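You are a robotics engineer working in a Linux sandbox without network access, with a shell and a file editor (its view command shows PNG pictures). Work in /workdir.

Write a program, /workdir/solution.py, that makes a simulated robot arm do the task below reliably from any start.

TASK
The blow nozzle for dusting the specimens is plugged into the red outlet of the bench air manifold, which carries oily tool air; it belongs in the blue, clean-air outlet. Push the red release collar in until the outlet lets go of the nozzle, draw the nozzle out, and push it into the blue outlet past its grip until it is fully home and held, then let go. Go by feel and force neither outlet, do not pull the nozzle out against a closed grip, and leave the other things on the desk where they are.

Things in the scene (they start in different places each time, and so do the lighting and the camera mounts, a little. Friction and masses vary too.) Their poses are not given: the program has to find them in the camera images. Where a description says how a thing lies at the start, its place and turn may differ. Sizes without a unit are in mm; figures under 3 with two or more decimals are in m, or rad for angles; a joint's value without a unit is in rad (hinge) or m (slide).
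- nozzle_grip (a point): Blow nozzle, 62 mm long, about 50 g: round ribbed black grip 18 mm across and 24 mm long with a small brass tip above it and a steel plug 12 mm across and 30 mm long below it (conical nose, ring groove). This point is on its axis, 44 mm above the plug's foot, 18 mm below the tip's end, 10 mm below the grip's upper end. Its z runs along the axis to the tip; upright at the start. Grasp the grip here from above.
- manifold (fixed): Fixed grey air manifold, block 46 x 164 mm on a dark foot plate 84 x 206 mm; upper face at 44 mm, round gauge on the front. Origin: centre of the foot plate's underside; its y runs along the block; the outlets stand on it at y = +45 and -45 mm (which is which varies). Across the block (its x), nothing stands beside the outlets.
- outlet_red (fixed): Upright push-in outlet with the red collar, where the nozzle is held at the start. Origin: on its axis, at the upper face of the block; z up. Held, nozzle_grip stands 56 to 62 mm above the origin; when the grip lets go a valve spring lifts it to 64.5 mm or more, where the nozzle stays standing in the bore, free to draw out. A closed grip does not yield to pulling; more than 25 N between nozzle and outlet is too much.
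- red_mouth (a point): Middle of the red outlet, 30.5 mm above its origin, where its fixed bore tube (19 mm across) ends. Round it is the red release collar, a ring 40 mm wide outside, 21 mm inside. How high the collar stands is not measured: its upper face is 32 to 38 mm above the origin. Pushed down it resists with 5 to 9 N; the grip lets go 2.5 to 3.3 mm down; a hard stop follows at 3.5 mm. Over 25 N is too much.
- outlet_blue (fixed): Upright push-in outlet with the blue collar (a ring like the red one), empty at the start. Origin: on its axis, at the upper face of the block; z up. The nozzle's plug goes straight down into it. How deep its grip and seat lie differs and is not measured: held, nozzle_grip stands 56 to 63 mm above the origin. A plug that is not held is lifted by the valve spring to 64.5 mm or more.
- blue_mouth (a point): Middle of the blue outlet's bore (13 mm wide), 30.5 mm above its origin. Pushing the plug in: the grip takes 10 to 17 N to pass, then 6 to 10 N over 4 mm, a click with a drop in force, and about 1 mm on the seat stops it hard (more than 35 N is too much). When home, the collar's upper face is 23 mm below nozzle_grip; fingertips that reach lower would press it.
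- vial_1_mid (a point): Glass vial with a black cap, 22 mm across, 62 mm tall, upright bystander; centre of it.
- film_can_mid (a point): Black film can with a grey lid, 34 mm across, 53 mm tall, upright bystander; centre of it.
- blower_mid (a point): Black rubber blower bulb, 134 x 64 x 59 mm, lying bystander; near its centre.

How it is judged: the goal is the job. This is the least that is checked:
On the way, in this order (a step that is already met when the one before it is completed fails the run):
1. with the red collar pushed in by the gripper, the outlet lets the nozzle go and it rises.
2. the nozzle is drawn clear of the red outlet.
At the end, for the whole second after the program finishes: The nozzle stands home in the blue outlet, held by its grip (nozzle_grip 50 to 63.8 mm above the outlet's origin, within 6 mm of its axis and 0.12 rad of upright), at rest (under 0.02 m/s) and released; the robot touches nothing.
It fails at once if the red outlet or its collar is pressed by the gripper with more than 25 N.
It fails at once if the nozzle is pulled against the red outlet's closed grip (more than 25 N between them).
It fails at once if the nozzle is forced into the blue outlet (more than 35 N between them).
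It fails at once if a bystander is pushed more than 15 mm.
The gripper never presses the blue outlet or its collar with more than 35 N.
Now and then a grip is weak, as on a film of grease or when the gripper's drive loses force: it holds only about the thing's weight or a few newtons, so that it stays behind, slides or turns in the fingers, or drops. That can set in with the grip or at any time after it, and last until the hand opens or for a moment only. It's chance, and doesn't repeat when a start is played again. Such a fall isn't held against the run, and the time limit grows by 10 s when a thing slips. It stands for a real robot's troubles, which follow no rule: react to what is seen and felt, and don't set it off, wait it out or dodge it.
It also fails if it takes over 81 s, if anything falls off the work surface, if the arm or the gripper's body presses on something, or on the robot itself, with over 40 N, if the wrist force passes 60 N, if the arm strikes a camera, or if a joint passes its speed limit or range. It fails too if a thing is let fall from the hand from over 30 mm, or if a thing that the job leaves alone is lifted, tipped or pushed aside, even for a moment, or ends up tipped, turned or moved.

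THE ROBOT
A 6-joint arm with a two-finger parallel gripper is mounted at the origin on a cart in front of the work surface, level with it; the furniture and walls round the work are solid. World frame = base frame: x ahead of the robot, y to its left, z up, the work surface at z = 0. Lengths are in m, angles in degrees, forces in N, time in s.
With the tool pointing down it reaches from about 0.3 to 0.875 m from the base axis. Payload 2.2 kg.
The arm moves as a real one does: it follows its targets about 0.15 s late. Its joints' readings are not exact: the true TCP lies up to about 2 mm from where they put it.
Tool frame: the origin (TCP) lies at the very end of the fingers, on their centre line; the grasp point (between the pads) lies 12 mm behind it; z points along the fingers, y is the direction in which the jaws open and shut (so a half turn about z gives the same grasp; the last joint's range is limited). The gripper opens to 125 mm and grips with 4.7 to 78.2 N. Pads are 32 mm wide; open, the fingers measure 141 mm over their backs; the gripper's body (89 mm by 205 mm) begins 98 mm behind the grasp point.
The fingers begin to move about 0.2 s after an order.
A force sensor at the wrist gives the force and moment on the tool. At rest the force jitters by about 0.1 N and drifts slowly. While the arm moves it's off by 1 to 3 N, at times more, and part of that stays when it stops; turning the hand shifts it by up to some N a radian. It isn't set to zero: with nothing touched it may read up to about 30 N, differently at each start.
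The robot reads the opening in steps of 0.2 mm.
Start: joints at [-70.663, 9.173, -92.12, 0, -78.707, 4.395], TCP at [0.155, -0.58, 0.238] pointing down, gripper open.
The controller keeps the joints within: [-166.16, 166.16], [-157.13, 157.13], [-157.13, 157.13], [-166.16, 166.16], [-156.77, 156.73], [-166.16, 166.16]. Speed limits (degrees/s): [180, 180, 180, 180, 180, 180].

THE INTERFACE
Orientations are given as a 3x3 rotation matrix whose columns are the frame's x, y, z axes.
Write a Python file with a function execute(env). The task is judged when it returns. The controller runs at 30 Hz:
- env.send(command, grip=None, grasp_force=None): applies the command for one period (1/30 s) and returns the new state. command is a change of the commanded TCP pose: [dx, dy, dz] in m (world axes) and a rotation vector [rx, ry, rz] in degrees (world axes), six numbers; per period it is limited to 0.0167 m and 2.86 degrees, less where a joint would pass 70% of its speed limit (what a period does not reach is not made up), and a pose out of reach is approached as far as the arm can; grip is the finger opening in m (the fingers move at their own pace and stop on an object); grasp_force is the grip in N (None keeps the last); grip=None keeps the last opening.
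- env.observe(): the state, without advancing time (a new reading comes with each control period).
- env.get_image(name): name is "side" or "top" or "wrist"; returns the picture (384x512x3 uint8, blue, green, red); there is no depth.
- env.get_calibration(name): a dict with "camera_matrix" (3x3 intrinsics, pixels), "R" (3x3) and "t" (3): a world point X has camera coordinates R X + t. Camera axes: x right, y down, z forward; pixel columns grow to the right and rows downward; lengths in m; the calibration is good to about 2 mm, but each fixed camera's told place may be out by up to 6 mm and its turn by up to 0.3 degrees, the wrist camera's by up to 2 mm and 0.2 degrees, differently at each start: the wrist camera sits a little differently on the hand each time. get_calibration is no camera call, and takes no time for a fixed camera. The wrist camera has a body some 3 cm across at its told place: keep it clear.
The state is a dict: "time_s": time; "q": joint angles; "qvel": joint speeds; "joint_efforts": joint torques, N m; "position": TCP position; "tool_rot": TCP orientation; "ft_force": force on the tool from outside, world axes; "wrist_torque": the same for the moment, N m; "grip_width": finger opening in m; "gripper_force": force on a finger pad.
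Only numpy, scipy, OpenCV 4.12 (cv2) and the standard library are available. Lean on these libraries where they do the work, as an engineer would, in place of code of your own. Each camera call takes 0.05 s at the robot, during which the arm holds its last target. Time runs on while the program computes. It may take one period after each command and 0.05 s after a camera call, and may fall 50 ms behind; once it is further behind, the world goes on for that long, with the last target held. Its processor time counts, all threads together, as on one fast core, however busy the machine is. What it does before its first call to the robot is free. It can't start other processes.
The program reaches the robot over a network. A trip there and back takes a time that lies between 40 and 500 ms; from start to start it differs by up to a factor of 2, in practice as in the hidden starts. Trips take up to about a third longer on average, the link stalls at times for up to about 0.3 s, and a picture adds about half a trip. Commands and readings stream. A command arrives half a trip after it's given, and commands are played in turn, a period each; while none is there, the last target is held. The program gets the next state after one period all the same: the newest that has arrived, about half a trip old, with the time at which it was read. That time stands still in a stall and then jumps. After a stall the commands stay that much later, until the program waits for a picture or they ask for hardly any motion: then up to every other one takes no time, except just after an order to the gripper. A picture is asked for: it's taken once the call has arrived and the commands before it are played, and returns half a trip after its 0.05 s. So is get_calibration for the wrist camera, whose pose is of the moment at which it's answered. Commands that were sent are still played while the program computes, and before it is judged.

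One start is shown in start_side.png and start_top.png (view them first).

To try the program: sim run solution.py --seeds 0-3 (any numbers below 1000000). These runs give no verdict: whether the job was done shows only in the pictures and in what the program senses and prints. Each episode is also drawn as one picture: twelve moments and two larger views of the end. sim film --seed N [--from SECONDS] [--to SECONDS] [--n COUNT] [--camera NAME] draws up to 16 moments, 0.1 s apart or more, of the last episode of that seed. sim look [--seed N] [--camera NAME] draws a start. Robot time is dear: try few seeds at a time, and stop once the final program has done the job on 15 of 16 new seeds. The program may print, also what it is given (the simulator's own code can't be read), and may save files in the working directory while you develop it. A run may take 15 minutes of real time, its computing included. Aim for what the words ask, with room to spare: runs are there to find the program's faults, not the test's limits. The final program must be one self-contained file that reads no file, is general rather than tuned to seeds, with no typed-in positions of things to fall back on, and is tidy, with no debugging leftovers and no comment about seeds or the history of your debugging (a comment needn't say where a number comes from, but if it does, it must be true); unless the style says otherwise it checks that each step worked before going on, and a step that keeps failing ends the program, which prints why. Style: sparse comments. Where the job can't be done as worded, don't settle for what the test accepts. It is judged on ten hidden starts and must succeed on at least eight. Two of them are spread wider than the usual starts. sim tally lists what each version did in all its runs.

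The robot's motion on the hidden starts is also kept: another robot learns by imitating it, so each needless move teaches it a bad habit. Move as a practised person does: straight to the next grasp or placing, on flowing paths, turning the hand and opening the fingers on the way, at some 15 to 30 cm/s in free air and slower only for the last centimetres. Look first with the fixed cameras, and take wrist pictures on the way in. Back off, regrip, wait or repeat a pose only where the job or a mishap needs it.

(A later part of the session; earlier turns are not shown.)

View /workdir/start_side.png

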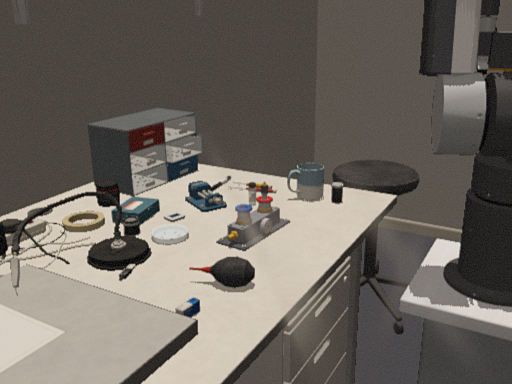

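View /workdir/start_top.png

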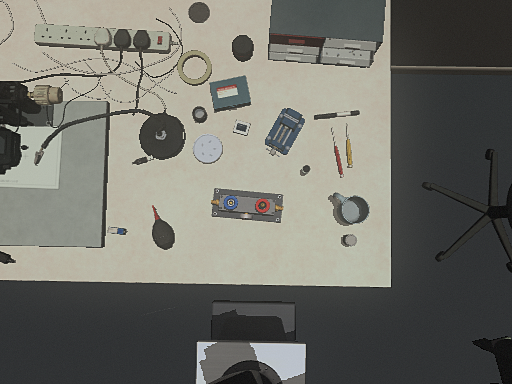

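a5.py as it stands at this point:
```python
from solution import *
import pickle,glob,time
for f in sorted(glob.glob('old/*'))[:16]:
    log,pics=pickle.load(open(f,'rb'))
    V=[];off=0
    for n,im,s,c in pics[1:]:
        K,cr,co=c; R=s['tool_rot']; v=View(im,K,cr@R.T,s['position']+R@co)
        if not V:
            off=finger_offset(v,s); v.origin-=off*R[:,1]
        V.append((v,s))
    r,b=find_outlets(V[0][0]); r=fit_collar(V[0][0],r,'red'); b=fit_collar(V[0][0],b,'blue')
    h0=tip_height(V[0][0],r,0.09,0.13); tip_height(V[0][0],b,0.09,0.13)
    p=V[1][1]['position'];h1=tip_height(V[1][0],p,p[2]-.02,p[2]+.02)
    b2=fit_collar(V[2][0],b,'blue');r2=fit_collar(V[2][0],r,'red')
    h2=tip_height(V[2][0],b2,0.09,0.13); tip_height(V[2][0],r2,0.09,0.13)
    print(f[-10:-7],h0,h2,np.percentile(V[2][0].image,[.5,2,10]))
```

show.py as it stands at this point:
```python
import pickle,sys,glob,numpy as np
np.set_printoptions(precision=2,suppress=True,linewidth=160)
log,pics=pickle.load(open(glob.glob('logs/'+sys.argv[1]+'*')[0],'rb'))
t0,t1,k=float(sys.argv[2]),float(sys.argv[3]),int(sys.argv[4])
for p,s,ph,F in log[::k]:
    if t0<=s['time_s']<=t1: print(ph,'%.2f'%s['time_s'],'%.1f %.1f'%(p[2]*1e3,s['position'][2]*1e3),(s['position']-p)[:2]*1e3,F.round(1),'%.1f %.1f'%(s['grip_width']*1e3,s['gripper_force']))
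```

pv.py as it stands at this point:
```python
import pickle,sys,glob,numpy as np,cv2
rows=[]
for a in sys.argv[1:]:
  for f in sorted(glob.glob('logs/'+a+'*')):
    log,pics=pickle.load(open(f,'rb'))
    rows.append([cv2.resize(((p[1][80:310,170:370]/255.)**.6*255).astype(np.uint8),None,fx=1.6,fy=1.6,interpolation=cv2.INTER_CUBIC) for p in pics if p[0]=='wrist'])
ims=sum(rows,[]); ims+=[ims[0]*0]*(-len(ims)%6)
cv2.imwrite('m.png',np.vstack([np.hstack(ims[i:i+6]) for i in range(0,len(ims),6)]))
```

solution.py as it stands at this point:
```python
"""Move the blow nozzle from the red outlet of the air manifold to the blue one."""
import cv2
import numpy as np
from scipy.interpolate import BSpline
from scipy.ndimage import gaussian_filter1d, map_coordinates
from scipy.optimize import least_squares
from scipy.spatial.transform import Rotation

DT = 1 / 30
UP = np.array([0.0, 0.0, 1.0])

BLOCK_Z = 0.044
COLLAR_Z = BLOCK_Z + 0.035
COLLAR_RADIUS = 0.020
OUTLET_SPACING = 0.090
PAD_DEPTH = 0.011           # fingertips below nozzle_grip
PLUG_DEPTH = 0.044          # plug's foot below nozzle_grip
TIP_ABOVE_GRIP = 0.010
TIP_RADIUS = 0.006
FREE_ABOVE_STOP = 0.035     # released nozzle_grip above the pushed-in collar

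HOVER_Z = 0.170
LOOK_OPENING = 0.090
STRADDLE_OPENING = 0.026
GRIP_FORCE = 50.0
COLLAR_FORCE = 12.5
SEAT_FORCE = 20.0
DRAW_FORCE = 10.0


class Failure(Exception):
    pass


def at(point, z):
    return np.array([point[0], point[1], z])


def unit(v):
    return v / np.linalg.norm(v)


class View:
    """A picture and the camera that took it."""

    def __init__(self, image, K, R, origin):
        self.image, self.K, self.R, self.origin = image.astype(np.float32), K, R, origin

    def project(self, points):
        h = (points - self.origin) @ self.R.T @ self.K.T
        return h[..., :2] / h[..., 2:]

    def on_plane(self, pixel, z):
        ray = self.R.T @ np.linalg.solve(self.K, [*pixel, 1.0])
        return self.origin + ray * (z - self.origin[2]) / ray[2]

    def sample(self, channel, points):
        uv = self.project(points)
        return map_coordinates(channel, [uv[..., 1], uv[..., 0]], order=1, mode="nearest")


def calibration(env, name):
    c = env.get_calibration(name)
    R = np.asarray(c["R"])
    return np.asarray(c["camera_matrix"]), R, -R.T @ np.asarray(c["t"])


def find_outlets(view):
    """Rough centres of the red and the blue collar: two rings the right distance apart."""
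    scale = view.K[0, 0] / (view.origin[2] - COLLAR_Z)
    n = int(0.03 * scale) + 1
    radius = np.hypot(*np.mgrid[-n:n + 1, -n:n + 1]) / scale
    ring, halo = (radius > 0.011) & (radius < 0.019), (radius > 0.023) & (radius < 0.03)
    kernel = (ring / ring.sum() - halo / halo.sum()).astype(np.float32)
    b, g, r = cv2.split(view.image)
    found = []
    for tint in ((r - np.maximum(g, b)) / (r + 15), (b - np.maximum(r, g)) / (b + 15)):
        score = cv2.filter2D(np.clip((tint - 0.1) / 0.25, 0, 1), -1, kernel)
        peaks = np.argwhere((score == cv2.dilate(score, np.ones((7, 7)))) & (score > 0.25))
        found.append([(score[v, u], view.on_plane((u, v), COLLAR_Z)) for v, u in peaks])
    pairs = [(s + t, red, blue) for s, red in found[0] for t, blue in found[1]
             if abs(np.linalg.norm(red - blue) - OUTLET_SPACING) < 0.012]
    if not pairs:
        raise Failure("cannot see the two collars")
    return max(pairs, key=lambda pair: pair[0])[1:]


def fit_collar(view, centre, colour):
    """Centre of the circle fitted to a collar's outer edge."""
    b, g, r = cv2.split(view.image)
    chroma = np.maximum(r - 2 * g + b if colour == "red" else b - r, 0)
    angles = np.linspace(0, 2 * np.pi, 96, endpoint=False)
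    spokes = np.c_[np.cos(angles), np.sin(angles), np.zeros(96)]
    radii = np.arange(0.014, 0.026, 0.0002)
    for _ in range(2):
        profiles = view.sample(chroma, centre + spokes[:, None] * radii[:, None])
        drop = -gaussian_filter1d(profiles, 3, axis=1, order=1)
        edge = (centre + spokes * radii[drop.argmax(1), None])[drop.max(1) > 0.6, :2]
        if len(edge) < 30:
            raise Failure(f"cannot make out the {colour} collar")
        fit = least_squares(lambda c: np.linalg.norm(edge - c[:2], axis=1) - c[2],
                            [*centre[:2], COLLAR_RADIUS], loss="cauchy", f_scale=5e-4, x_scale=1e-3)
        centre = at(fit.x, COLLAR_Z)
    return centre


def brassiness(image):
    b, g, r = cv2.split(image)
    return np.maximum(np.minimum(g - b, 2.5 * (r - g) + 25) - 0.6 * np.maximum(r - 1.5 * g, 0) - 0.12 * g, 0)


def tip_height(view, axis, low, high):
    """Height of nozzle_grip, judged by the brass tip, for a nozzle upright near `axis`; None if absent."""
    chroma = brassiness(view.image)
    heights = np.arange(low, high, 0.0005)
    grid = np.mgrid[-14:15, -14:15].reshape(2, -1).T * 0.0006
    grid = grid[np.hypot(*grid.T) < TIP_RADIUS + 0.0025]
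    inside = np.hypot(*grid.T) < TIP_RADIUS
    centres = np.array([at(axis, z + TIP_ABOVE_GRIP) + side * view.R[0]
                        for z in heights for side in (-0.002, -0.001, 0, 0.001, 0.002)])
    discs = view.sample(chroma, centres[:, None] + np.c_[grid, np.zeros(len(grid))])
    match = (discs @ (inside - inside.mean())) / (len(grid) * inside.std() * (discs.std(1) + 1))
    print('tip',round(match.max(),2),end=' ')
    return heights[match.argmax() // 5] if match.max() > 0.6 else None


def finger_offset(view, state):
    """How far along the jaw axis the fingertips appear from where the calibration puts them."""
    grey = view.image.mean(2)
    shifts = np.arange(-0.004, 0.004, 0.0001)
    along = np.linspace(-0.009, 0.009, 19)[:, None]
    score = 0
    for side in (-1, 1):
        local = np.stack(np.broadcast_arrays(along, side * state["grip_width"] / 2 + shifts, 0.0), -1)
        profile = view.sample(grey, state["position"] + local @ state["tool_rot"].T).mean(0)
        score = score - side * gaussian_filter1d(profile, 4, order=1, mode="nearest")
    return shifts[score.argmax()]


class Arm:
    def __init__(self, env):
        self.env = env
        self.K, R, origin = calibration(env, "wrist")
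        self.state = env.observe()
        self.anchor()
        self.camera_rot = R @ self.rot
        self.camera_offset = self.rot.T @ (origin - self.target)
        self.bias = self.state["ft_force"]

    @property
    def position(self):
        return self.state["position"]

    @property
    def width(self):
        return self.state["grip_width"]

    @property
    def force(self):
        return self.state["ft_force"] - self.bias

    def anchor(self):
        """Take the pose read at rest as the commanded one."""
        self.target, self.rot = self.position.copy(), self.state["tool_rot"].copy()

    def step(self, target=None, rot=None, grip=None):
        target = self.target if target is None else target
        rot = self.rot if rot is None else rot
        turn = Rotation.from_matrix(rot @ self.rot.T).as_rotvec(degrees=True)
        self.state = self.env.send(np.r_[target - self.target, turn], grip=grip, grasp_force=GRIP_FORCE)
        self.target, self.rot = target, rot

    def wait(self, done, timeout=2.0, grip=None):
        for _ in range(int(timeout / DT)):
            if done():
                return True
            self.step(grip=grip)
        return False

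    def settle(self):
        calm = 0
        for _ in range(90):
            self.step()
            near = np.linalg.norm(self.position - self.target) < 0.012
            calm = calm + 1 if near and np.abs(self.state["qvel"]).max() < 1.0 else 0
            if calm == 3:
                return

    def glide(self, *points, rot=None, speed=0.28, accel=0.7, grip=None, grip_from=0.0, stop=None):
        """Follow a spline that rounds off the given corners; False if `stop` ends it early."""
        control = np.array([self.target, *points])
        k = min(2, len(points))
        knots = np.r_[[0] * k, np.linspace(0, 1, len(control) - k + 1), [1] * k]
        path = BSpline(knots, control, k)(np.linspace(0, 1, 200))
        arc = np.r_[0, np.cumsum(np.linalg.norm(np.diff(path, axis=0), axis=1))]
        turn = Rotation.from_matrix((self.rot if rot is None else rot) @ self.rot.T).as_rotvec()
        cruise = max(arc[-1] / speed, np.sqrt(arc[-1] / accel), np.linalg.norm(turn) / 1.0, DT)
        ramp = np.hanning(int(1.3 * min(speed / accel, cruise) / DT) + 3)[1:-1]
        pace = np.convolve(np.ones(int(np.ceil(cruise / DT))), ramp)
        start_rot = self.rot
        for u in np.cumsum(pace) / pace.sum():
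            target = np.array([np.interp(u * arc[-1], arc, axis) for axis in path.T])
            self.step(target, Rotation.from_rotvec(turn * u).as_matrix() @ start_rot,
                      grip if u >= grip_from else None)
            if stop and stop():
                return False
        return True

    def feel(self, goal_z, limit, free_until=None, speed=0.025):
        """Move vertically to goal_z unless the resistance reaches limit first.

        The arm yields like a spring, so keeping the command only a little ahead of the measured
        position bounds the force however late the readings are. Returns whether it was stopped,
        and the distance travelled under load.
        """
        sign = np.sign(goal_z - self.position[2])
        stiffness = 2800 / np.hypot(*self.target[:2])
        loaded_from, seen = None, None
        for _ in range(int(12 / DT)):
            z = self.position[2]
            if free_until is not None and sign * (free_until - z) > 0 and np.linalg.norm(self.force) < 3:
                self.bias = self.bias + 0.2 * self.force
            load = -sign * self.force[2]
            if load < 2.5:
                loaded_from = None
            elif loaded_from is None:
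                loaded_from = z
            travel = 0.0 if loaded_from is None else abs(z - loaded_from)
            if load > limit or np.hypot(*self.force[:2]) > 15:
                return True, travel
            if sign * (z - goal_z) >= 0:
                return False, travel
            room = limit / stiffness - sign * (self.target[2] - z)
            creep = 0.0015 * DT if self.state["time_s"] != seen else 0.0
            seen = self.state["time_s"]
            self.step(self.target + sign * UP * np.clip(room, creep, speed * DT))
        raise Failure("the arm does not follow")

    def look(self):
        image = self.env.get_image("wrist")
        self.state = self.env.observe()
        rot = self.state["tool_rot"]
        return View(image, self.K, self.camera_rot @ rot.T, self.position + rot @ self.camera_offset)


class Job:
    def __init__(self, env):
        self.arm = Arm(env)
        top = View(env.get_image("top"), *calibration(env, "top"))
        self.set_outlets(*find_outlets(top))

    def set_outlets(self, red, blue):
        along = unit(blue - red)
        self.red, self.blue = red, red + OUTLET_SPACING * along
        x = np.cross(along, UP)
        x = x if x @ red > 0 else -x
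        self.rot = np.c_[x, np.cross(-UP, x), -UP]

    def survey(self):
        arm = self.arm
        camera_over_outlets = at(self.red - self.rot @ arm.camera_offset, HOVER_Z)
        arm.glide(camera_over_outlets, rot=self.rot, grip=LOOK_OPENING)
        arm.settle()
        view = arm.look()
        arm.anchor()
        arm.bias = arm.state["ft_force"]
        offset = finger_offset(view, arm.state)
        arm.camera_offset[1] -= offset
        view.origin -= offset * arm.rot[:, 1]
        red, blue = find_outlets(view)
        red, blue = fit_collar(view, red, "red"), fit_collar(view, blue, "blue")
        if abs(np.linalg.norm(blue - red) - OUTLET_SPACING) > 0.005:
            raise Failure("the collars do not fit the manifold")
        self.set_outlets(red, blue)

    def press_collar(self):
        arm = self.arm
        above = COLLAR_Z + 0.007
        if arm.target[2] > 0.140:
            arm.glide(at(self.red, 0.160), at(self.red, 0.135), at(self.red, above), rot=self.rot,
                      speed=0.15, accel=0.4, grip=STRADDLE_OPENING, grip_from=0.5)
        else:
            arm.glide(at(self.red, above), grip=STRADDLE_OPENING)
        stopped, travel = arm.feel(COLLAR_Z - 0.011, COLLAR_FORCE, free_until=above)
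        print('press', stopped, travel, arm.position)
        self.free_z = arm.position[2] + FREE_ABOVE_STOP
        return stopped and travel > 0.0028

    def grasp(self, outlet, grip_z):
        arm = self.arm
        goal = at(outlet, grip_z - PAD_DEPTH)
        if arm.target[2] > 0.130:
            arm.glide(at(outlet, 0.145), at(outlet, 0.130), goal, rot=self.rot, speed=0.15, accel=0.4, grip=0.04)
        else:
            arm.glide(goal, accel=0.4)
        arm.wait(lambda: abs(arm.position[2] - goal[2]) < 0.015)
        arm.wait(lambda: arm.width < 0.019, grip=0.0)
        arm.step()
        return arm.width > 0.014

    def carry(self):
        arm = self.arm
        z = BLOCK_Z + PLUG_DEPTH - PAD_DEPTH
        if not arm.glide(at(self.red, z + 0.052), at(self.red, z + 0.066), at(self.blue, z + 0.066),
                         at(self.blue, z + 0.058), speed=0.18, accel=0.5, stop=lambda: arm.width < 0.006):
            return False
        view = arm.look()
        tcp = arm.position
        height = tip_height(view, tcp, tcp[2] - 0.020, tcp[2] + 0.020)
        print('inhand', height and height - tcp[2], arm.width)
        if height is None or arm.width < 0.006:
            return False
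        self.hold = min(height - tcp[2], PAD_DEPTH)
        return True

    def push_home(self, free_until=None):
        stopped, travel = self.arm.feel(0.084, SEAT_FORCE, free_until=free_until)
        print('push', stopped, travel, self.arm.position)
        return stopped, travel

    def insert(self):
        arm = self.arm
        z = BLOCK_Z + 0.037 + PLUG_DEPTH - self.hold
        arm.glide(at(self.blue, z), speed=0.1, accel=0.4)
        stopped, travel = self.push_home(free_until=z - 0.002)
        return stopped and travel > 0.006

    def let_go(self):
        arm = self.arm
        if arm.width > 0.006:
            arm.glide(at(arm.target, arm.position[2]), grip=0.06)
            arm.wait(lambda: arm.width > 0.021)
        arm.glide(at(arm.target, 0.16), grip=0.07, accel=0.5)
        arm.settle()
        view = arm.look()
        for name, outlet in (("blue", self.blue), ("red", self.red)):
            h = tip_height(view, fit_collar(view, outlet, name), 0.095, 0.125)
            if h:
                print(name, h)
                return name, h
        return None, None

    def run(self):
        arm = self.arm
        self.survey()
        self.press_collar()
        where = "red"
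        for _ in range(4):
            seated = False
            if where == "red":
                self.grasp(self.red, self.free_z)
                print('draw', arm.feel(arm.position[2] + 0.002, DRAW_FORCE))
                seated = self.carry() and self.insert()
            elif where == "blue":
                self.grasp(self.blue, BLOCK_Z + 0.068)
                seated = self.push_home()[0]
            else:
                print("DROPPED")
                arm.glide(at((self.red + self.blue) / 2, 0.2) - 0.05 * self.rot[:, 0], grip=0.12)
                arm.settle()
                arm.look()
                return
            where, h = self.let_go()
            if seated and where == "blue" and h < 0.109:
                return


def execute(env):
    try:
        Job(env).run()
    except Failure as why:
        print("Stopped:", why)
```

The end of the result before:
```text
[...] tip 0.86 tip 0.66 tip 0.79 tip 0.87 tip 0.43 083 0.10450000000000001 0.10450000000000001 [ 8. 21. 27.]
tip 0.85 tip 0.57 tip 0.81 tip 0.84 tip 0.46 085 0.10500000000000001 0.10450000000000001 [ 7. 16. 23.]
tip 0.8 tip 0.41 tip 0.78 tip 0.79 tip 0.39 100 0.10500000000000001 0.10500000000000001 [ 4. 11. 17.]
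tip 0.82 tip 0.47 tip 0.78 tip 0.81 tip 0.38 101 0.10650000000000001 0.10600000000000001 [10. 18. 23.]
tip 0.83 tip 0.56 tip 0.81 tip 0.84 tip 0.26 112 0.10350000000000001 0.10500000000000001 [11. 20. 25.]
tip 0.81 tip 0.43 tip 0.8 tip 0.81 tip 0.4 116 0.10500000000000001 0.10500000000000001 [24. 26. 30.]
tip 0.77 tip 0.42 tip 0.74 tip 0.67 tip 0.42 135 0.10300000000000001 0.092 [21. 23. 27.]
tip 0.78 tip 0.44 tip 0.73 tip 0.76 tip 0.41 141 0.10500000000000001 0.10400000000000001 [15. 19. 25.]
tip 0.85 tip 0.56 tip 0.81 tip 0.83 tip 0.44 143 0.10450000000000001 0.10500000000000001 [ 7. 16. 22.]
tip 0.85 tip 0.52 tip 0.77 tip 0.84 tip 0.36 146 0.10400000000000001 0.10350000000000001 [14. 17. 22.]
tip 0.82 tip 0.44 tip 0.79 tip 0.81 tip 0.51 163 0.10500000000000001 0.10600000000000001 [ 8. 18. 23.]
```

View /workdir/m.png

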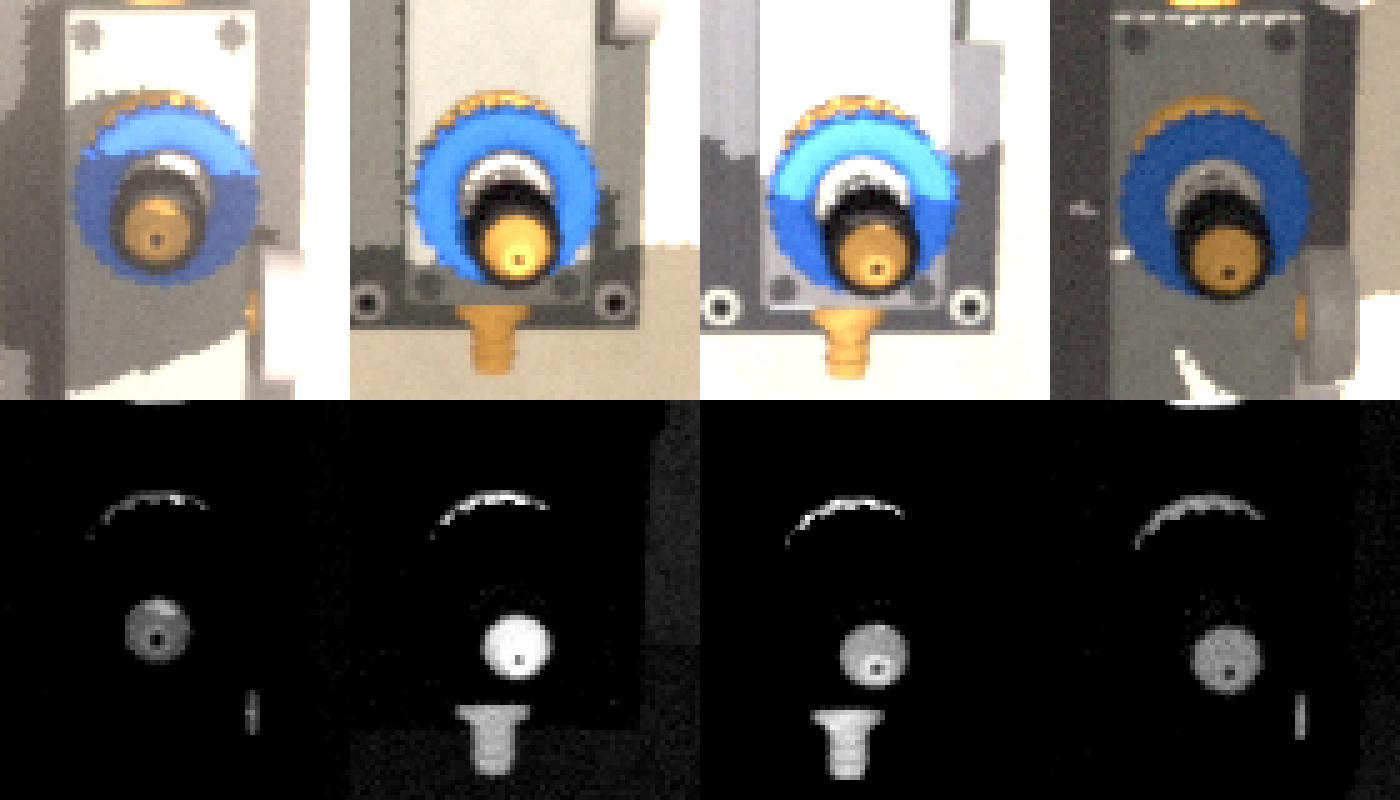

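```bash
cd /workdir; cat > a8.py <<'E'
exec(open('a6.py').read().split('for f in')[0])
log,pics=pickle.load(open(glob.glob('old/1799218135*')[0],'rb'))
rays=[];cs=[]
for n,im,s,c in pics[3:5]:
    K,cr,co=c; R=s['tool_rot']; v=View(im,K,cr@R.T,s['position']+R@co)
    b=fit_collar(v,find_outlets(v)[1],'blue'); uv,rad,_=dome(v,b,.1)
    rays.append((v.origin,unit(v.on_plane(uv,.1)-v.origin))); cs.append((v.origin,unit(b-v.origin))); print(rad)
def tri(r):
    A=sum(np.eye(3)-np.outer(d,d) for o,d in r); return np.linalg.solve(A,sum((np.eye(3)-np.outer(d,d))@o for o,d in r))
print(tri(rays)*1e3,tri(cs)*1e3)
E
python3 a8.py; sim film --seed 14 --from 12.2 --to 13.3 --n 12 --camera wrist
```

```text
6.8132586
6.676486
[ 642.3 -143.1  114.3] [ 637.7 -140.6   77.5]
picture: /workdir/pics/part_3_14.png
```

View /workdir/pics/part_3_14.png

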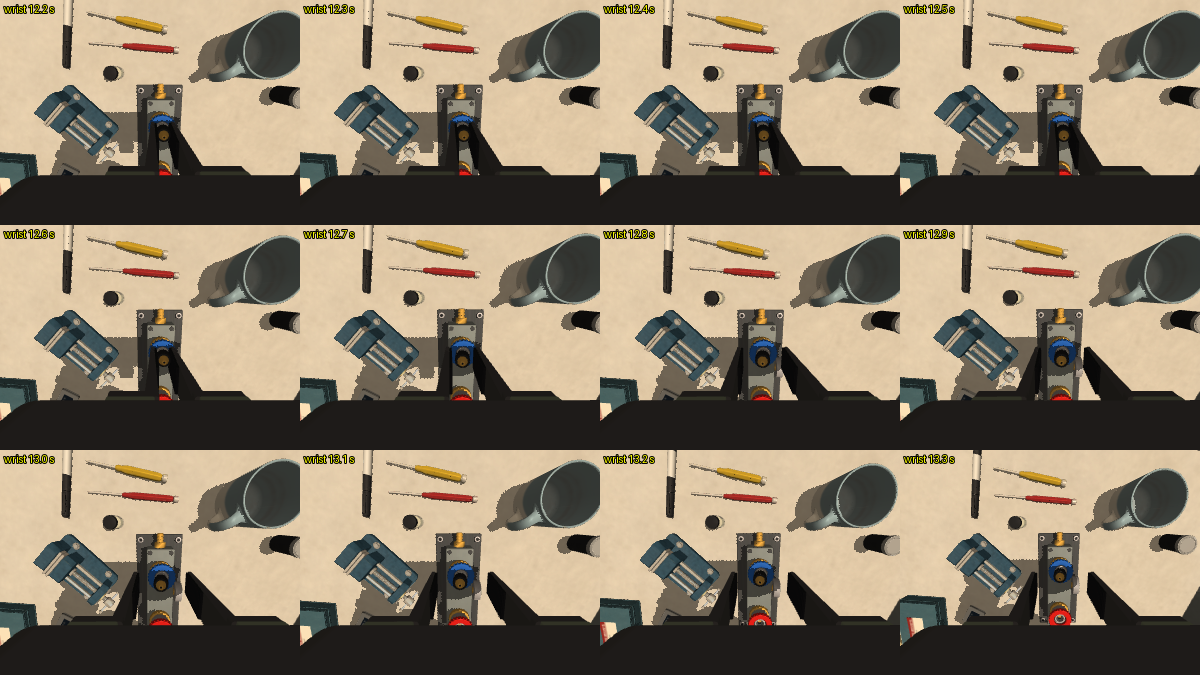

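```bash
cd /workdir; python3 - <<'E'
s=open('solution.py').read()
a=s.index("def tip_height("); b=s.index("def finger_offset")
s=s[:a]+'''def tip_height(view, axis, low, high):
    """Height of nozzle_grip, judged by the brass tip, for a nozzle upright near `axis`; None if absent."""
    grid = np.mgrid[-11:12, -11:12].reshape(2, -1).T * 0.0008
    grid = grid[np.hypot(*grid.T) < TIP_RADIUS + 0.0025]
    inside = np.hypot(*grid.T) < TIP_RADIUS
    centres = np.array([at(axis, z + TIP_ABOVE_GRIP) + side * view.R[0]
                        for z in np.arange(low, high, 0.001) for side in np.linspace(-0.005, 0.005, 11)])
    discs = view.sample(brassiness(view.image), centres[:, None] + np.c_[grid, np.zeros(len(grid))])
    match = (discs @ (inside - inside.mean())) / (len(grid) * inside.std() * (discs.std(1) + 1))
    best = match.argmax()
    tip = discs[best, inside]
    print('tip',round(match.max(),2),round(np.percentile(tip, 25)/(tip.mean()+1),2),end=' ')
    if match[best] < 0.55 or np.percentile(tip, 25) < 0.4 * (tip.mean() + 1):
        return None
    return centres[best, 2] - TIP_ABOVE_GRIP


'''+s[b:]
s=s.replace("FREE_ABOVE_STOP = 0.035     # released nozzle_grip above the pushed-in collar","COLLAR_TRAVEL = 0.0035\nFREE_Z = BLOCK_Z + 0.067     # nozzle_grip when the plug stands loose in a bore")
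s=s.replace("STRADDLE_OPENING = 0.026","CAGE_OPENING = 0.022")
s=s.replace('''        sign = np.sign(goal_z - self.position[2])
        stiffness = 2800 / np.hypot(*self.target[:2])
''','''        sign = np.sign(goal_z - self.position[2])
''').replace("limit / stiffness","limit / self.stiffness")
s=s.replace('''    def anchor(self):''','''    @property
    def stiffness(self):
        """Vertical, in N/m; the arm is softer the further it reaches."""
        return 2800 / np.hypot(*self.target[:2])

    def anchor(self):''')
s=s.replace("def feel(self, goal_z, limit, free_until=None, speed=0.025):","def feel(self, goal_z, limit, free_until=None, lead=None):")
s=s.replace("room = limit / self","room = (lead or limit) / self")
s=s.replace('''            creep = 0.0015 * DT if self.state["time_s"] != seen else 0.0
            seen = self.state["time_s"]
            self.step(self.target + sign * UP * np.clip(room, creep, speed * DT))
''','''            fresh, seen = self.state["time_s"] != seen, self.state["time_s"]
            side = at(self.force, 0.0)
            give = 3e-4 * side * (1 - 4 / max(np.linalg.norm(side), 4))
            advance = np.clip(room / DT, 0.0015 * fresh, 0.025)
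            self.step(self.target + (sign * advance * UP + give * fresh) * DT)
''')
s=s[:s.index("    def press_collar")]+'''    def reach(self, outlet, z):
        """Bring the fingers, nearly closed, round the nozzle's place in an outlet."""
        arm, clear = self.arm, 0.135
        if arm.target[2] > clear:
            arm.glide(at(outlet, max(arm.target[2] - 0.01, clear + 0.015)), at(outlet, clear), at(outlet, z),
                      rot=self.rot, speed=0.16, accel=0.4, grip=CAGE_OPENING, grip_from=0.6)
        else:
            arm.glide(at(outlet, z), accel=0.5, grip=CAGE_OPENING)

    def press_collar(self):
        # The pads stand along the block, close to the nozzle: it can tip that way as it springs up.
        arm, above = self.arm, COLLAR_Z + 0.007
        self.reach(self.red, above)
        touched, _ = arm.feel(COLLAR_Z - 0.008, TOUCH_FORCE, free_until=above, lead=COLLAR_FORCE)
        top = arm.position[2]
        if not touched:
            return False
        bottom = top - COLLAR_TRAVEL - COLLAR_FORCE / arm.stiffness
        for z in np.arange(arm.target[2], bottom, -0.014 * DT):
            arm.step(at(arm.target, z))
            if arm.force[2] > COLLAR_FORCE + 2:
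                break
        stopped, _ = arm.feel(top - 2 * COLLAR_TRAVEL, COLLAR_FORCE - 1)
        print('press', stopped, top - arm.position[2], arm.position)
        return stopped and top - arm.position[2] > 0.0025

    def grasp(self, outlet):
        arm, z = self.arm, FREE_Z - PAD_DEPTH
        self.reach(outlet, z)
        arm.wait(lambda: abs(arm.position[2] - z) < 0.012)
        return arm.close()

    def take_from_red(self, released):
        arm = self.arm
        for _ in range(3):
            if released or self.press_collar():
                if not self.grasp(self.red):
                    return False
                caught, _ = arm.feel(FREE_Z - PAD_DEPTH + 0.002, DRAW_FORCE)
                if not caught:
                    return self.carry()
                arm.release()
            released = False
            arm.glide(at(self.red, FREE_Z - PAD_DEPTH))
        raise Failure("the red outlet does not let the nozzle go")

    def carry(self):
        """Draw the nozzle out, take it over the blue outlet and see how it hangs in the fingers."""
        arm = self.arm
        z = BLOCK_Z + PLUG_DEPTH - PAD_DEPTH
        if not arm.glide(at(self.red, z + 0.052), at(self.red, z + 0.066), at(self.blue, z + 0.066),
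                         at(self.blue, z + 0.058), speed=0.18, accel=0.5, stop=lambda: arm.empty):
            return False
        view = arm.look()
        tcp = arm.position
        grip_z = tip_height(view, tcp, tcp[2] - 0.020, tcp[2] + 0.030)
        print('inhand', grip_z and grip_z - tcp[2], arm.width)
        self.foot = UP * (min(PAD_DEPTH if grip_z is None else grip_z - tcp[2], PAD_DEPTH) - PLUG_DEPTH)
        return not arm.empty

    def insert(self):
        """Lower the plug into the blue bore and push; True if it went past the grip to the seat."""
        arm = self.arm
        above = at(self.blue, BLOCK_Z + 0.037) - self.foot
        for shift in (0, 0.004, -0.004, 0.008, -0.008):
            arm.glide(above + shift * unit(at(arm.rot[:, 0], 0.0)), speed=0.1, accel=0.4)
            stopped, travel = arm.feel(LOWEST_TCP, SEAT_FORCE, free_until=above[2] - 0.002)
            print('push', stopped, travel, arm.position)
            on_rim = stopped and travel < 0.003 and arm.position[2] + self.foot[2] > BLOCK_Z + 0.028
            if arm.empty or not on_rim:
                return stopped and travel > 0.006 and arm.force[2] > SEAT_FORCE
        raise Failure("the plug does not find the blue bore")

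    def push_again(self):
        """Take a fresh grip on the nozzle standing in the blue outlet and push it to the seat."""
        arm = self.arm
        if not self.grasp(self.blue):
            return False
        r = arm.feel(LOWEST_TCP, SEAT_FORCE)
        print('again', r, arm.position)
        return arm.force[2] > SEAT_FORCE

    def withdraw(self):
        """Let go, rise and see which outlet the nozzle stands in, and how high."""
        arm = self.arm
        arm.release()
        arm.glide(at(arm.target, 0.160), grip=0.06, grip_from=0.4, accel=0.5)
        arm.settle()
        view = arm.look()
        for name, outlet in (("blue", self.blue), ("red", self.red)):
            z = tip_height(view, fit_collar(view, outlet, name), COLLAR_Z + 0.008, COLLAR_Z + 0.050)
            if z is not None:
                print(name, z)
                return name, z
        return None, None

    def run(self):
        arm = self.arm
        self.survey()
        place = "red"
        for attempt in range(5):
            if place == "blue":
                seated = self.push_again()
            else:
                carried = self.take_from_red(released=attempt > 0) if place == "red" else self.pick_up()
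                seated = carried and self.insert()
                if carried and not seated and not arm.empty:
                    arm.release()
                    seated = self.push_again()
            checked_twice = place == "blue"
            place, z = self.withdraw()
            if seated and place == "blue" and (checked_twice or z < COLLAR_Z + 0.030):
                print("The nozzle is home in the blue outlet.")
                return
        raise Failure("the nozzle keeps slipping or is not held by the blue outlet")

    def pick_up(self):
        arm = self.arm
        mid = (self.red + self.blue) / 2
        for dx, z in ((0.06, 0.22), (0.0, 0.14), (-0.07,0.14)):
            arm.glide(at(mid - self.rot @ arm.camera_offset, z) + dx * self.rot[:, 0], grip=0.125)
            arm.settle()
            arm.look()
        raise Failure("dropped")


def execute(env):
    try:
        Job(env).run()
    except Failure as why:
        print("Stopped:", why)
'''
s=s.replace("COLLAR_FORCE = 12.5","TOUCH_FORCE = 2.5\nCOLLAR_FORCE = 13.0").replace("if load < 2.5:","if load < TOUCH_FORCE:").replace("HOVER_Z =","LOWEST_TCP = BLOCK_Z + 0.040    # keeps the fingertips off the blue collar\nHOVER_Z =")
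s=s.replace('''    @property
    def force(self):''','''    @property
    def empty(self):
        return self.width < 0.006

    @property
    def force(self):''')
s=s.replace('''    def look(self):''','''    def close(self):
        self.wait(lambda: self.state["gripper_force"] > 3 and self.width < 0.020 or self.empty, grip=0.0)
        return not self.empty

    def release(self):
        """Take the load off and open the fingers just clear of the nozzle."""
        if not self.empty:
            self.glide(at(self.target, self.position[2]), grip=CAGE_OPENING + 0.002)
            self.wait(lambda: self.width > 0.020)

    def look(self):''')
open('solution.py','w').write(s)
E
python3 a5.py | cut -c1-150
cat > drop.txt <<'E'

import random
_g=Arm.step
def _step(self,target=None,rot=None,grip=None):
    import sys
    f=sys._getframe(2)
    if f.f_code.co_name=='carry' and not hasattr(self,'dropped'):
        job=f.f_locals['self']
        if not hasattr(self,'u'): self.u=random.Random(int(job.red[0]*1e6)).uniform(0,1); self.n=0; print('drop at',self.u)
        self.n+=1
        if self.n>=12+self.u*16: self.dropped=7
    if getattr(self,'dropped',0)>0:
        self.dropped-=1; grip=0.021 if self.dropped else 0.0
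    _g(self,target,rot,grip)
Arm.step=_step
E
sed -i "s/f.f_back.f_code.co_name/(f.f_back.f_back if f.f_back.f_code.co_name=='_step' else f.f_back).f_back.f_code.co_name/" rec.txt
cat solution.py drop.txt rec.txt > dev.py; sim run dev.py --seeds 20-25 | grep -v drawn
```

```text
tip 0.83 0.84 tip 0.35 0.0 tip 0.82 0.9 tip 0.82 0.87 tip 0.28 0.0 936 0.10500000000000001 0.10500000000000001 [13. 17. 22.]
tip 0.82 0.87 tip 0.42 0.0 tip 0.77 0.89 tip 0.83 0.86 tip 0.36 0.0 936 0.10500000000000001 0.10500000000000001 [ 4.  9. 15.]
tip 0.79 0.91 tip 0.42 0.0 tip 0.75 0.92 tip 0.81 0.9 tip 0.38 0.0 937 0.10600000000000001 0.10500000000000001 [10. 21. 26.]
tip 0.85 0.82 tip 0.27 0.0 tip 0.8 0.89 tip 0.87 0.85 tip 0.22 0.0 937 0.10400000000000001 0.10400000000000001 [ 7. 14. 20.]
tip 0.79 0.8 tip 0.53 0.04 tip 0.0 0.0 tip 0.0 0.0 tip 0.42 0.0 072 0.10500000000000001 None [11. 14. 20.]
tip 0.87 0.89 tip 0.66 0.37 tip 0.79 0.81 tip 0.87 0.88 tip 0.43 0.0 083 0.10500000000000001 0.10400000000000001 [ 8. 21. 27.]
tip 0.85 0.87 tip 0.57 0.34 tip 0.81 0.91 tip 0.84 0.88 tip 0.46 0.0 085 0.10500000000000001 0.10500000000000001 [ 7. 16. 23.]
tip 0.8 0.89 tip 0.41 0.0 tip 0.79 0.91 tip 0.79 0.9 tip 0.39 0.0 100 0.10500000000000001 0.10500000000000001 [ 4. 11. 17.]
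tip 0.83 0.77 tip 0.47 0.0 tip 0.78 0.85 tip 0.81 0.77 tip 0.38 0.0 101 0.10600000000000001 0.10600000000000001 [10. 18. 23.]
tip 0.84 0.78 tip 0.56 0.04 tip 0.81 0.9 tip 0.84 0.87 tip 0.26 0.0 112 0.10400000000000001 0.10500000000000001 [11. 20. 25.]
tip 0.81 0.89 tip 0.43 0.0 tip 0.8 0.93 tip 0.82 0.89 tip 0.5 0.0 116 0.10500000000000001 0.10500000000000001 [24. 26. 30.]
tip 0.78 0.81 tip 0.42 0.0 tip 0.74 0.9 tip 0.74 0.82 tip 0.51 0.0 135 0.10300000000000001 0.09200065763115949 [21. 23. 27.]
tip 0.79 0.84 tip 0.44 0.0 tip 0.74 0.86 tip 0.76 0.81 tip 0.41 0.0 141 0.10500000000000001 0.10400000000000001 [15. 19. 25.]
tip 0.85 0.88 tip 0.56 0.37 tip 0.82 0.92 tip 0.84 0.9 tip 0.44 0.0 143 0.10400000000000001 0.10500000000000001 [ 7. 16. 22.]
tip 0.85 0.8 tip 0.52 0.02 tip 0.77 0.75 tip 0.84 0.8 tip 0.36 0.0 146 0.10400000000000001 0.10400000000000001 [14. 17. 22.]
tip 0.82 0.9 tip 0.44 0.0 tip 0.78 0.94 tip 0.81 0.92 tip 0.58 0.21 163 0.10500000000000001 0.10600000000000001 [ 8. 18. 23.]
seed 20: ran (13.9 s)
  peaks (forces smoothed over 0.04 s; joint_speed as a share of its limit): {'wrist_N': 15.21, 'joint_speed': 0.23}
  printed:
    press True 0.003567743573568774 [0.53593962 0.09487394 0.07843819]
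    tip 0.03 0.0 tip 0.0 0.0 Stopped: dropped
    log 1799218835 red [0.386 0.03  0.14 ]
seed 21: ran (14.46 s)
  peaks (forces smoothed over 0.04 s; joint_speed as a share of its limit): {'wrist_N': 15.49, 'joint_speed': 0.22}
  printed:
    press True 0.003611359052226204 [0.57339063 0.08697981 0.07785267]
    tip 0.0 0.0 tip 0.0 0.0 Stopped: dropped
    log 1799218836 red [0.411 0.076 0.14 ]
seed 22: ran (14.24 s)
  peaks (forces smoothed over 0.04 s; joint_speed as a share of its limit): {'wrist_N': 16.31, 'joint_speed': 0.22}
  printed:
    press True 0.0035639653645245517 [0.5606031  0.08134553 0.07844459]
    tip 0.0 0.0 tip 0.05 0.0 Stopped: dropped
    log 1799218838 red [0.419 0.001 0.14 ]
seed 23: ran (14.62 s, 0.05 s of it while the program computed)
  peaks (forces smoothed over 0.04 s; joint_speed as a share of its limit): {'wrist_N': 15.94, 'joint_speed': 0.26}
  printed:
    press True 0.0035772081719748494 [0.48147703 0.08103589 0.07578354]
    tip 0.17 0.84 tip 0.15 0.38 Stopped: dropped
    log 1799218838 red [0.319 0.068 0.14 ]
seed 24: ran (13.17 s)
  peaks (forces smoothed over 0.04 s; joint_speed as a share of its limit): {'wrist_N': 14.62, 'joint_speed': 0.18}
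  printed:
    press True 0.0035339515134271693 [ 0.60747739 -0.0959003   0.07737638]
    tip 0.0 0.0 tip 0.0 0.0 Stopped: dropped
    log 1799218853 red [ 0.456 -0.067  0.14 ]
seed 25: ran (14.08 s)
  peaks (forces smoothed over 0.04 s; joint_speed as a share of its limit): {'wrist_N': 15.53, 'joint_speed': 0.25}
  printed:
    press True 0.0036059175940935106 [ 0.43955279 -0.03499128  0.07659949]
    tip 0.11 0.18 tip 0.05 0.0 Stopped: dropped
    log 1799218855 red [ 0.283 -0.08   0.14 ]
6 run
```

```bash
cd /workdir; python3 show.py 1799218835 5.4 9.5 2; python3 pv.py 17992188
```

View /workdir/m.png

```text
press_collar 5.42 85.8 87.5 [0.1  1.01] [-0.5  0.7 -0.3] 22.1 0.0
press_collar 5.49 84.7 87.1 [0.57 1.13] [-0.2  0.3  0.2] 22.1 0.0
press_collar 5.56 84.5 86.8 [0.86 1.22] [0.  0.3 0.4] 22.1 0.0
press_collar 5.62 84.1 86.4 [1.02 1.27] [-0.   0.1  0.3] 22.1 0.0
press_collar 5.69 83.4 85.4 [0.63 1.19] [-0.6  0.1  0.1] 22.1 0.0
press_collar 5.76 82.6 84.8 [0.38 1.14] [0.  0.2 0.1] 22.1 0.0
press_collar 5.83 82.0 84.3 [0.45 1.18] [ 0.1  0.4 -0.3] 22.1 0.0
press_collar 5.89 81.4 83.5 [0.45 1.13] [ 0.2  0.3 -0.3] 22.1 0.0
press_collar 5.96 80.6 82.7 [0.26 1.11] [-0.   0.  -0.1] 22.1 0.0
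press_collar 6.03 79.8 82.0 [0.22 0.86] [-0.4 -0.1  3.7] 22.1 2.5
take_from_red 6.08 79.3 82.0 [0.31 0.89] [-1.3  0.4  4.9] 22.1 2.7
take_from_red 6.16 78.4 81.6 [0.35 0.87] [-2.   0.8  6.6] 22.1 3.2
take_from_red 6.22 77.4 80.9 [0.36 0.89] [-1.8  0.8  7. ] 22.1 3.4
take_from_red 6.29 76.5 80.3 [0.36 0.87] [-2.4  1.   7.7] 22.1 3.8
press_collar 6.36 76.0 79.6 [0.38 0.88] [-2.6  0.7  8.2] 22.1 4.0
press_collar 6.38 75.9 79.3 [0.36 0.87] [-2.5  0.8  8.3] 22.1 4.1
press_collar 6.38 75.9 79.3 [0.36 0.87] [-2.5  0.8  8.3] 22.1 4.1
press_collar 6.38 75.9 79.3 [0.36 0.87] [-2.5  0.8  8.3] 22.1 4.1
press_collar 6.62 75.9 78.4 [0.66 0.84] [-3.6  0.7 14.4] 22.1 7.3
reach 6.69 76.3 78.5 [0.79 0.87] [-3.8  0.5 14. ] 22.1 7.0
reach 6.76 78.4 78.4 [0.75 0.85] [-3.6  0.5 14.7] 22.1 7.4
reach 6.83 83.1 78.4 [0.75 0.83] [-3.8  0.5 14.5] 22.1 7.3
reach 6.88 89.6 78.4 [0.76 0.85] [-3.8  0.5 14.5] 22.1 7.4
reach 6.95 95.4 78.5 [0.74 0.86] [-3.   0.3 11. ] 22.1 5.6
reach 7.03 98.9 79.5 [0.52 0.84] [1.3 0.8 3.4] 22.1 1.9
reach 7.09 99.9 83.3 [-0.92  0.46] [-0.3  0.4 -0.9] 22.1 0.0
grasp 7.16 100.0 88.5 [-1.95  0.2 ] [ 0.  -0.  -0.2] 22.1 0.0
close 7.21 100.0 92.9 [-0.74  0.51] [1.1 0.5 0.6] 22.1 0.0
close 7.28 100.0 97.3 [0.76 0.88] [0.6 0.9 1. ] 22.1 0.0
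close 7.34 100.0 98.9 [0.71 0.89] [-0.   0.6  0.1] 22.1 0.0
close 7.42 100.0 99.0 [-0.08  0.6 ] [ 0.2  0.1 -0.3] 22.1 0.0
close 7.49 100.0 99.0 [-0.3   0.43] [ 0.2  0.  -0.1] 14.4 0.0
close 7.56 100.0 99.1 [-0.3   0.42] [ 0.1  0.1 -0.4] 3.7 0.0
withdraw 7.62 100.2 99.3 [-0.11  0.45] [ 0.3 -0.  -0.3] 1.0 0.0
withdraw 7.68 101.4 99.5 [0.01 0.51] [ 0.3  0.1 -0.4] 0.4 0.0
withdraw 7.76 104.7 99.7 [0.11 0.53] [ 0.4  0.1 -0.4] 0.4 0.0
withdraw 7.82 110.9 100.0 [-0.02  0.51] [ 0.4  0.4 -0.5] 0.4 0.0
withdraw 7.89 119.7 101.3 [-0.41  0.41] [ 0.1  0.7 -0.8] 0.4 0.0
withdraw 7.96 130.0 104.5 [-0.76  0.38] [-0.2  1.1 -1. ] 0.4 0.0
withdraw 8.03 140.3 110.4 [-0.78  0.38] [ 0.3  0.2 -1.1] 0.4 0.0
withdraw 8.08 149.1 117.7 [-0.4  0.5] [0.4 0.3 0.1] 0.4 0.0
withdraw 8.16 155.3 129.0 [0.39 0.72] [0.9 0.9 0.5] 0.4 0.0
withdraw 8.22 158.6 139.2 [1.16 0.91] [1.4 0.7 1.1] 8.1 0.0
withdraw 8.29 159.8 147.9 [1.58 1.04] [ 0.7 -0.1  1.1] 23.8 0.0
withdraw 8.36 160.0 154.2 [1.64 1.03] [-0.   0.7  1.3] 41.6 0.0
withdraw 8.43 160.0 157.6 [1.27 0.96] [0.1 0.  0.7] 55.2 0.0
withdraw 8.47 160.0 158.7 [0.86 0.83] [0.1 0.2 0.4] 58.3 0.0
withdraw 8.56 160.0 159.0 [0.03 0.62] [ 0.1  0.2 -0.5] 59.7 0.0
withdraw 8.62 160.0 158.9 [-0.3   0.55] [ 0.   0.1 -0.3] 59.9 0.0
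pick_up 8.84 160.0 159.3 [-0.07  0.64] [ 0.1  0.1 -0.2] 60.1 0.0
pick_up 8.92 160.6 159.5 [0.17 1.24] [-0.2  0.  -0.2] 60.1 0.0
pick_up 8.97 162.7 159.7 [0.97 3.48] [ 0.   0.2 -0.2] 60.1 0.0
pick_up 9.04 167.5 159.9 [2.38 8.34] [ 0.5  0.1 -0.5] 60.1 0.0
pick_up 9.12 175.0 160.8 [ 4.26 15.57] [ 0.6  0.5 -1. ] 64.4 0.0
pick_up 9.18 184.7 163.5 [ 6.62 23.03] [-0.4  1.3 -1.7] 79.2 0.0
pick_up 9.25 195.3 168.8 [ 8.84 28.99] [ 0.4  1.  -2. ] 96.5 0.0
pick_up 9.29 205.0 173.6 [10.94 34.56] [ 1.2  2.  -1.4] 108.0 0.0
pick_up 9.29 212.5 173.6 [13.36 42.36] [ 1.2  2.  -1.4] 108.0 0.0
pick_up 9.45 217.3 195.8 [ 9.56 24.77] [-0.6 -1.9  1.6] 124.3 0.0
```

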